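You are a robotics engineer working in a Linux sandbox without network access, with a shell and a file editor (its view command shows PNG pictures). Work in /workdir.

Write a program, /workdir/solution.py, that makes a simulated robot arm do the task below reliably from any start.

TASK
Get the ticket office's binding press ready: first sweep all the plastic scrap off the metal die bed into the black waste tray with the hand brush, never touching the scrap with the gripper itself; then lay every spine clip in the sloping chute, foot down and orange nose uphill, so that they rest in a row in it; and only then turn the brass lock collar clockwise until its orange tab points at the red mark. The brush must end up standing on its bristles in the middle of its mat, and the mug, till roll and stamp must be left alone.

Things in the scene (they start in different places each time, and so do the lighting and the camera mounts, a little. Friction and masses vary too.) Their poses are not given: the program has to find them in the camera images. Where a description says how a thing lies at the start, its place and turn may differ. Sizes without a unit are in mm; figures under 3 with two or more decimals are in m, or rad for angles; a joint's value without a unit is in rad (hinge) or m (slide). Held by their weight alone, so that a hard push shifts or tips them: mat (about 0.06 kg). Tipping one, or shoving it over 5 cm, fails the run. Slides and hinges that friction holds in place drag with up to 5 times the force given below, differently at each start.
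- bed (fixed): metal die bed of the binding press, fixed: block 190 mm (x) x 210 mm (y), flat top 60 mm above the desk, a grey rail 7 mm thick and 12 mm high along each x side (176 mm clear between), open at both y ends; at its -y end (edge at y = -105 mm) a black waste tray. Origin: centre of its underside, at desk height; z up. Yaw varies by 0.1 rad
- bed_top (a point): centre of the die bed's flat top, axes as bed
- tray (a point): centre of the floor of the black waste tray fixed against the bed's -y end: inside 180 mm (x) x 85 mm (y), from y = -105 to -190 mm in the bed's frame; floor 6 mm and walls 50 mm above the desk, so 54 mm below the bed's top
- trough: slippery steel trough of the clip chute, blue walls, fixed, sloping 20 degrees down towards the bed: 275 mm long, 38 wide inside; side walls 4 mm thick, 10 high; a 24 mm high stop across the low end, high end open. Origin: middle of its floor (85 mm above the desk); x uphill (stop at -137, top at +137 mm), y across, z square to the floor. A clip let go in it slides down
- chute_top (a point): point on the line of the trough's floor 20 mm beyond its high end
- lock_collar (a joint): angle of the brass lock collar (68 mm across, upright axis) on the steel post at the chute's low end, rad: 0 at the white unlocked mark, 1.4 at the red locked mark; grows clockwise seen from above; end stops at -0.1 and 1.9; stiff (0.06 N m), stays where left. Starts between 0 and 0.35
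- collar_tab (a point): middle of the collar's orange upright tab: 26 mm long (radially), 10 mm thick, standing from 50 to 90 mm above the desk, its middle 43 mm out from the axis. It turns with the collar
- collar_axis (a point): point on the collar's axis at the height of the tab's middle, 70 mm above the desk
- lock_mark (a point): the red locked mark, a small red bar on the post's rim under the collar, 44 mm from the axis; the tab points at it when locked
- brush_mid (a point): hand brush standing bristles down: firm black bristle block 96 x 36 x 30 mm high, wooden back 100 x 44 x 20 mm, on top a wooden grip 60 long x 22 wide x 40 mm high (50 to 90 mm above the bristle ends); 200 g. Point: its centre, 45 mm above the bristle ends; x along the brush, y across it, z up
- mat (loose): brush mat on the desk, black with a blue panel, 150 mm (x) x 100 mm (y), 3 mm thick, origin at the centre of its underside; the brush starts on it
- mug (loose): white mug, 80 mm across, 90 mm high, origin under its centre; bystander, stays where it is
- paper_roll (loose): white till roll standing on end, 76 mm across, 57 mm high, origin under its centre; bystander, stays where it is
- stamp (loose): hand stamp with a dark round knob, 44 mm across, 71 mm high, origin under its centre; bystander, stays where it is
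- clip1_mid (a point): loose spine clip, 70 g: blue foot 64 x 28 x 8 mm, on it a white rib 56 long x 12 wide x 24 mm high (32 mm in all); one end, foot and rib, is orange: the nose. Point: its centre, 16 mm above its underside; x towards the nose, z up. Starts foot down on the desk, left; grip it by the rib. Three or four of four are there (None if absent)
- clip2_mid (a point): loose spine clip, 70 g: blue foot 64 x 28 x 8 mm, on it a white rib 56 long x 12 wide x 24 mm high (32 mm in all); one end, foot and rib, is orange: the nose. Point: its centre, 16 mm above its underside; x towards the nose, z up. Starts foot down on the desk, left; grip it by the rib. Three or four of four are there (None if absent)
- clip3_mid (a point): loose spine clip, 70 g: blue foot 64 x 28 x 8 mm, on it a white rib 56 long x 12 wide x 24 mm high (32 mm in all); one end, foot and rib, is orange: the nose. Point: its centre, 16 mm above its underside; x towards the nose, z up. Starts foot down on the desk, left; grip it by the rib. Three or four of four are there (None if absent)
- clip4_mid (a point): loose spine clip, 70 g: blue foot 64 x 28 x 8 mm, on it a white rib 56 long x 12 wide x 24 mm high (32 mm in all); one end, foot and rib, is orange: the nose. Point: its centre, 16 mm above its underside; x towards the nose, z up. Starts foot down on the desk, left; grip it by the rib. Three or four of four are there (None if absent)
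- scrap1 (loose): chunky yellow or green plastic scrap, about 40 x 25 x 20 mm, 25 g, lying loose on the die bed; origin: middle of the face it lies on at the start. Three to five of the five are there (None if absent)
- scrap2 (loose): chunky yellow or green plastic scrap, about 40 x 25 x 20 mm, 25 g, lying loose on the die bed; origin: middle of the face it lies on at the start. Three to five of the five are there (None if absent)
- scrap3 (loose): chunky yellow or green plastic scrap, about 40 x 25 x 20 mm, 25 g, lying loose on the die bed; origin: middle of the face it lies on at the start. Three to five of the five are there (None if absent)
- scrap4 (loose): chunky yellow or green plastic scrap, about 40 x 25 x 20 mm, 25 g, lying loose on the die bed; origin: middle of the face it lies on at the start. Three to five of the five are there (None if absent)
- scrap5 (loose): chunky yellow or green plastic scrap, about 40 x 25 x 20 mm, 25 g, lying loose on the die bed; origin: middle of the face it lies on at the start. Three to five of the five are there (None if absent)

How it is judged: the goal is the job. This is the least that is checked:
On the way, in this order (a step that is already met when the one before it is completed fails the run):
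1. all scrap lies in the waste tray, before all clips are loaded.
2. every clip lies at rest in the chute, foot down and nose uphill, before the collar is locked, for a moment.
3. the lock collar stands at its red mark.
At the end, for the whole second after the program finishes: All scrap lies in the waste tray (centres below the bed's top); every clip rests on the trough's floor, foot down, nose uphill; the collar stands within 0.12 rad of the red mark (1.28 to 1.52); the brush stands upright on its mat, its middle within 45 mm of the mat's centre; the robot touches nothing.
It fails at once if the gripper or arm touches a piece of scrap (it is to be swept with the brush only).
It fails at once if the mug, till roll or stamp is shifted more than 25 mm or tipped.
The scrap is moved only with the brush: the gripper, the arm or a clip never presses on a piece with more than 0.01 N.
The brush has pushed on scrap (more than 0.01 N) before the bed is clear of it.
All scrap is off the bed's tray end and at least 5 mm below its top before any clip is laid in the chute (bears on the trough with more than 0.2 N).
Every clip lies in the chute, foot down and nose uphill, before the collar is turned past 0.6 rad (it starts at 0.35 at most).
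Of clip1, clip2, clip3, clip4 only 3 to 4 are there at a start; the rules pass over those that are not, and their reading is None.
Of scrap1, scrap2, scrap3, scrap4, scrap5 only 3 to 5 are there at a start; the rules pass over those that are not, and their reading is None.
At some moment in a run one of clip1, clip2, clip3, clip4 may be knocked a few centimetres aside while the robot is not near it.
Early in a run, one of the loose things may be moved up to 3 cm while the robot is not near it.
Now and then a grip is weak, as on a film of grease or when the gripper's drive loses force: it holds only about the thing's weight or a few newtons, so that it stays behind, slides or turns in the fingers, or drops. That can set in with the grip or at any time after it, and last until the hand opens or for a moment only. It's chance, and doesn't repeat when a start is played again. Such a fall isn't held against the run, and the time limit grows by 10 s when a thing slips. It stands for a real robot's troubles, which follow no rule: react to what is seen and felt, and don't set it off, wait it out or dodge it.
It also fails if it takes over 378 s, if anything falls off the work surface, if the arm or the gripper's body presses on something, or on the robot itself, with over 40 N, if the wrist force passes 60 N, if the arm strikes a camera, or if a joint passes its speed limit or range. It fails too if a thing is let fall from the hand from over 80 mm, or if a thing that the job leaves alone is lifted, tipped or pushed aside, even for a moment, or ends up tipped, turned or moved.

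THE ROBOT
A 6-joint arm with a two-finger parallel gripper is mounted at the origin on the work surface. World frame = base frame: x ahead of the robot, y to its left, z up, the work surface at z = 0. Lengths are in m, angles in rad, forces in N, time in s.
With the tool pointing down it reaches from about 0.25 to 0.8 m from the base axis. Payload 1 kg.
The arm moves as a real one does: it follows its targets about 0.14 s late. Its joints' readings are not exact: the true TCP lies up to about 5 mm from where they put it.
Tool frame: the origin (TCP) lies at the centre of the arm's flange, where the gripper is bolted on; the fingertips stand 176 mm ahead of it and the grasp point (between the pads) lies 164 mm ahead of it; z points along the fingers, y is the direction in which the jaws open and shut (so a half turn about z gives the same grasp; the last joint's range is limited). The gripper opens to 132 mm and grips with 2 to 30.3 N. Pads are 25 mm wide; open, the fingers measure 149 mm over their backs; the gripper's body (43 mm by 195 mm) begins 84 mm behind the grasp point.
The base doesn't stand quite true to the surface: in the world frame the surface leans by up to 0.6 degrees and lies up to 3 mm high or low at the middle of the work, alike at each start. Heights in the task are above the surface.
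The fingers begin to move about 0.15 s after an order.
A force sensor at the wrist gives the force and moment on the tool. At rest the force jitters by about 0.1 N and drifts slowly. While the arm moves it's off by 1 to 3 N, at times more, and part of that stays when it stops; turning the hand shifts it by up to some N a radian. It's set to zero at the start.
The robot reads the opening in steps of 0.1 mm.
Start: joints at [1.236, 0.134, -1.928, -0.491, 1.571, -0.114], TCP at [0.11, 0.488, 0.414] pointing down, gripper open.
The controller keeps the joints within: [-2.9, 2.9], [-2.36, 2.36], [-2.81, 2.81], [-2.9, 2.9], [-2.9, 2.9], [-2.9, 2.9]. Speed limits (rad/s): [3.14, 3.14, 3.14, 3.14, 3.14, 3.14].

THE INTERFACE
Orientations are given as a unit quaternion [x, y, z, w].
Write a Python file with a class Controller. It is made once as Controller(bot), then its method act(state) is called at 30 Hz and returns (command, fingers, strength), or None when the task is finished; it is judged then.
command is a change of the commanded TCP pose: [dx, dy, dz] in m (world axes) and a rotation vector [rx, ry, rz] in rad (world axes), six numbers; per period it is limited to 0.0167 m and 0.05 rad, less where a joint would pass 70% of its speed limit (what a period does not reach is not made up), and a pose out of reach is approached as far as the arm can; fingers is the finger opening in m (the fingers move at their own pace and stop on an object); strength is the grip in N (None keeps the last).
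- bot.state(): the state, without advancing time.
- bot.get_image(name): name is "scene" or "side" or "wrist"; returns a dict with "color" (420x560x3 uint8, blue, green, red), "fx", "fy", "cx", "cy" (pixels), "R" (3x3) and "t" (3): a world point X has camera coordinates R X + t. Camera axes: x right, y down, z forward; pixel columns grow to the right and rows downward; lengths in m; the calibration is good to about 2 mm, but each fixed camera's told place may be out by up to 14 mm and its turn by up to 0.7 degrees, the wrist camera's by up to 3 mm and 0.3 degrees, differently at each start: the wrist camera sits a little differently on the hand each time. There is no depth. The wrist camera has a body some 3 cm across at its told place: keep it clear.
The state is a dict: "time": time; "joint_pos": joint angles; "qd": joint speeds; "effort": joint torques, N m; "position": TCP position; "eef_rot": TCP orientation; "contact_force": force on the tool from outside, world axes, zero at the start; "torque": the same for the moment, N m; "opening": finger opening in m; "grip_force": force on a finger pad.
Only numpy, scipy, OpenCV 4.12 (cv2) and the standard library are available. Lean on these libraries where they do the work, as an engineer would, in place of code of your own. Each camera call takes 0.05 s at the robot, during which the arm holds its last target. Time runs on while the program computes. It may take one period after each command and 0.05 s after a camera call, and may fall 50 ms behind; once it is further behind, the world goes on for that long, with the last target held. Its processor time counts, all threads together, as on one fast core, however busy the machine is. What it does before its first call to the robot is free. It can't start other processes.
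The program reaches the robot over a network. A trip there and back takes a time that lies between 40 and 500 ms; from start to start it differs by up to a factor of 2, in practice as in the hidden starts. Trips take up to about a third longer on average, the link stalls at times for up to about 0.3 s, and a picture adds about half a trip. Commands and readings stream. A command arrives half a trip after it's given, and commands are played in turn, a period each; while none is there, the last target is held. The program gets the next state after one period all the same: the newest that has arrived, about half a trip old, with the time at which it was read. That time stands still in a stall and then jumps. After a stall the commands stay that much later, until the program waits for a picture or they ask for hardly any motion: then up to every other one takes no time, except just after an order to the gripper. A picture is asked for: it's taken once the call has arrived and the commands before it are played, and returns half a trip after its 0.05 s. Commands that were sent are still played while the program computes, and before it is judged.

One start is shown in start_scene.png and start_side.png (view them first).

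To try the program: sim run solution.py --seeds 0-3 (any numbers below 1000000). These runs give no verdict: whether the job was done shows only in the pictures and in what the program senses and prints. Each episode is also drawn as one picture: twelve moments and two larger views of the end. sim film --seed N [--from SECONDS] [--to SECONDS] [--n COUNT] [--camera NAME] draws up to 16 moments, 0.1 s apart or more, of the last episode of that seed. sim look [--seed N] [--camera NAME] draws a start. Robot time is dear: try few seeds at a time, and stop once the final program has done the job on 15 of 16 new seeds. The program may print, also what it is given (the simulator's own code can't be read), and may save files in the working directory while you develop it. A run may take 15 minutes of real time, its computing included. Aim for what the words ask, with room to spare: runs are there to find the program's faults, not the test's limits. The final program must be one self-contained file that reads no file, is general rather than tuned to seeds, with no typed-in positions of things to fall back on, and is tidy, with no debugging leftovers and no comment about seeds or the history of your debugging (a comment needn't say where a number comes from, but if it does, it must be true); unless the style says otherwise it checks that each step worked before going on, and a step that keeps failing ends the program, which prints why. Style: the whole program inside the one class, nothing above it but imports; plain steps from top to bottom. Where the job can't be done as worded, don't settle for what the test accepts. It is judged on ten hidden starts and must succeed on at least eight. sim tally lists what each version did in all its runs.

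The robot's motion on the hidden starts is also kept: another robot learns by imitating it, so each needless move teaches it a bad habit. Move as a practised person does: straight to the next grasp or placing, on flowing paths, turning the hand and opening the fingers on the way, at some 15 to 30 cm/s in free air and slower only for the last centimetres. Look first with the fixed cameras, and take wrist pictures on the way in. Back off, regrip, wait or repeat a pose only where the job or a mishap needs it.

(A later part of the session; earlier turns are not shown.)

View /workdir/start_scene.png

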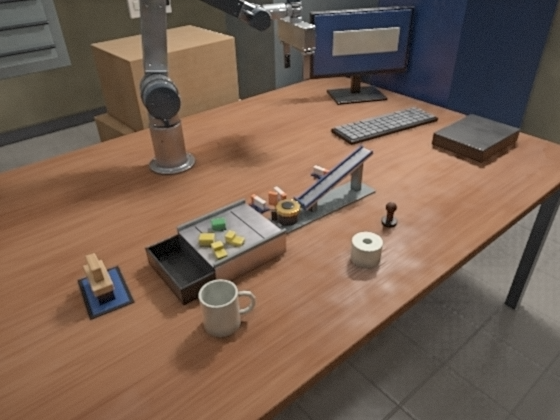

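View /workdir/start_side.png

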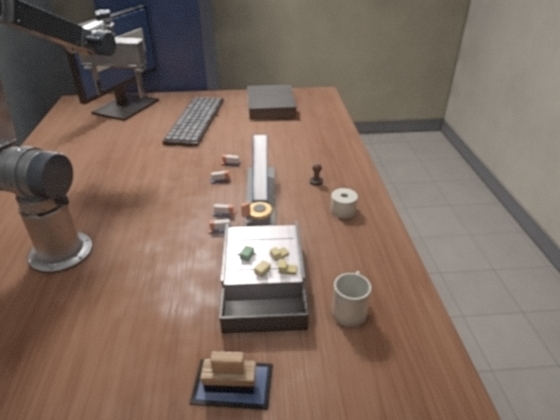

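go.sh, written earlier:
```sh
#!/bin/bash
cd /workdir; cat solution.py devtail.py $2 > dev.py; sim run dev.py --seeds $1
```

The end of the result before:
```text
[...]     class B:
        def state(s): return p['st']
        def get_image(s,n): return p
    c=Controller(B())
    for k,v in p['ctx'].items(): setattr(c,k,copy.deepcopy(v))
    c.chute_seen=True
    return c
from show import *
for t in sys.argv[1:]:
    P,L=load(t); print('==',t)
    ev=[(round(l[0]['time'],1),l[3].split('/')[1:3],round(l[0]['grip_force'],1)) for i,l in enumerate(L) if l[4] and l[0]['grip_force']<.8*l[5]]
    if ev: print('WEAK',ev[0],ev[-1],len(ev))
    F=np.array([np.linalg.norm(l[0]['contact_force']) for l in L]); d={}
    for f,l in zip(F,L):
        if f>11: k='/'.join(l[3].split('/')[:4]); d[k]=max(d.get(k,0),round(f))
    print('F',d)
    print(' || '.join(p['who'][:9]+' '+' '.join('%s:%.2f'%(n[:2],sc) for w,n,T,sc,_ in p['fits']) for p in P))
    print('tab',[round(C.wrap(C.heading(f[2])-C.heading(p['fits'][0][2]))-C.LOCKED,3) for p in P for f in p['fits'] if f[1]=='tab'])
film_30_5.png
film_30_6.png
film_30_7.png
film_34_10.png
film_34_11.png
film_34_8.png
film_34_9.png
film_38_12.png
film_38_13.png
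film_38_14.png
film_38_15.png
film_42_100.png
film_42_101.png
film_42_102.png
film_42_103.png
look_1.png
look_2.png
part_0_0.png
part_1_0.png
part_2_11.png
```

```bash
cd /workdir && ./go.sh 100; sed -n 260,304p solution.py
```

View /workdir/pics/film_42_100.png

```text
seed 100: ran (40.62 s, 1.43 s of it while the program computed)
  peaks (forces smoothed over 0.04 s; joint_speed as a share of its limit): {'wrist_N': 4.4, 'joint_speed': 0.37}
  printed:
    tag 1.1751
    Stopped: no further clip can be made out after 2
seed 100 drawn, picture: /workdir/pics/film_43_100.png
1 run
    def slot(self, index, uphill=0.0, above=0.0):
        """The pose of a clip in the row, counted from the stop."""
        return self.chute @ self.trough @ self.pose(-.105 + .064 * index + uphill, 0, above)

    def in_row(self, clip):
        """Whether a clip lies foot down and nose uphill in the next place of the row."""
        T = np.linalg.inv(self.slot(self.loaded)) @ clip
        return min(T[0, 0], T[2, 2]) > .97 and (np.abs(T[:3, 3]) < (.014, .008, .006)).all()

    def other_clips(self):
        return self.clips + [self.slot(i) for i in range(self.loaded)]

    # ------------------------------------------------------------------ collar

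    def turn_tab(self):
        """Carry the tab to the mark. The hand leads by the fork's play and by what the arm gives under the drag."""
        turn, drag = self.LOCKED - self.tab, 0.0
        for time in np.linspace(0, 1, round(18 + 24 * abs(turn))):
            share = (1 - np.cos(np.pi * time)) / 2
            drag += .15 * (min(self.state['grip_force'], 4) - drag)
            lead = np.sign(turn) * min(1, 2 * share) * (.004 + .0018 * drag)
            yield self.command(self.at_tab(self.tab + share * turn, lead=lead))

    def collar(self, angle):
        return self.chute @ self.pose(self.COLLAR_AXIS, yaw=angle)

    def at_tab(self, angle, above=0.0, lead=0.0):
        """The hand pose that has the tab between the fingertips when the tab points in some direction."""
        T = self.collar(angle) @ self.pose(.045, lead, .086 + above, np.pi)
        return np.r_[T[:3, 3], self.heading(T), 0]

    # ------------------------------------------------------------------ picking up, and mishaps

    def pick(self, name, T):
        """Grip an upright thing by its handle. True if it is in the hand."""
        hold = self.HOLDS[name]
        _, grasp, self.fingers, grip = self.handle_grasp(name, T)
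        if name == 'brush':
            self.brush = None
        yield from self.travel(self.backed(grasp, .045), (self.backed(grasp, .014), self.NEAR), (grasp, self.SLOW))
        if not (yield from self.grip(hold['width'])):
            return False
        self.load = (name, grip, hold['width'])
        return True
```

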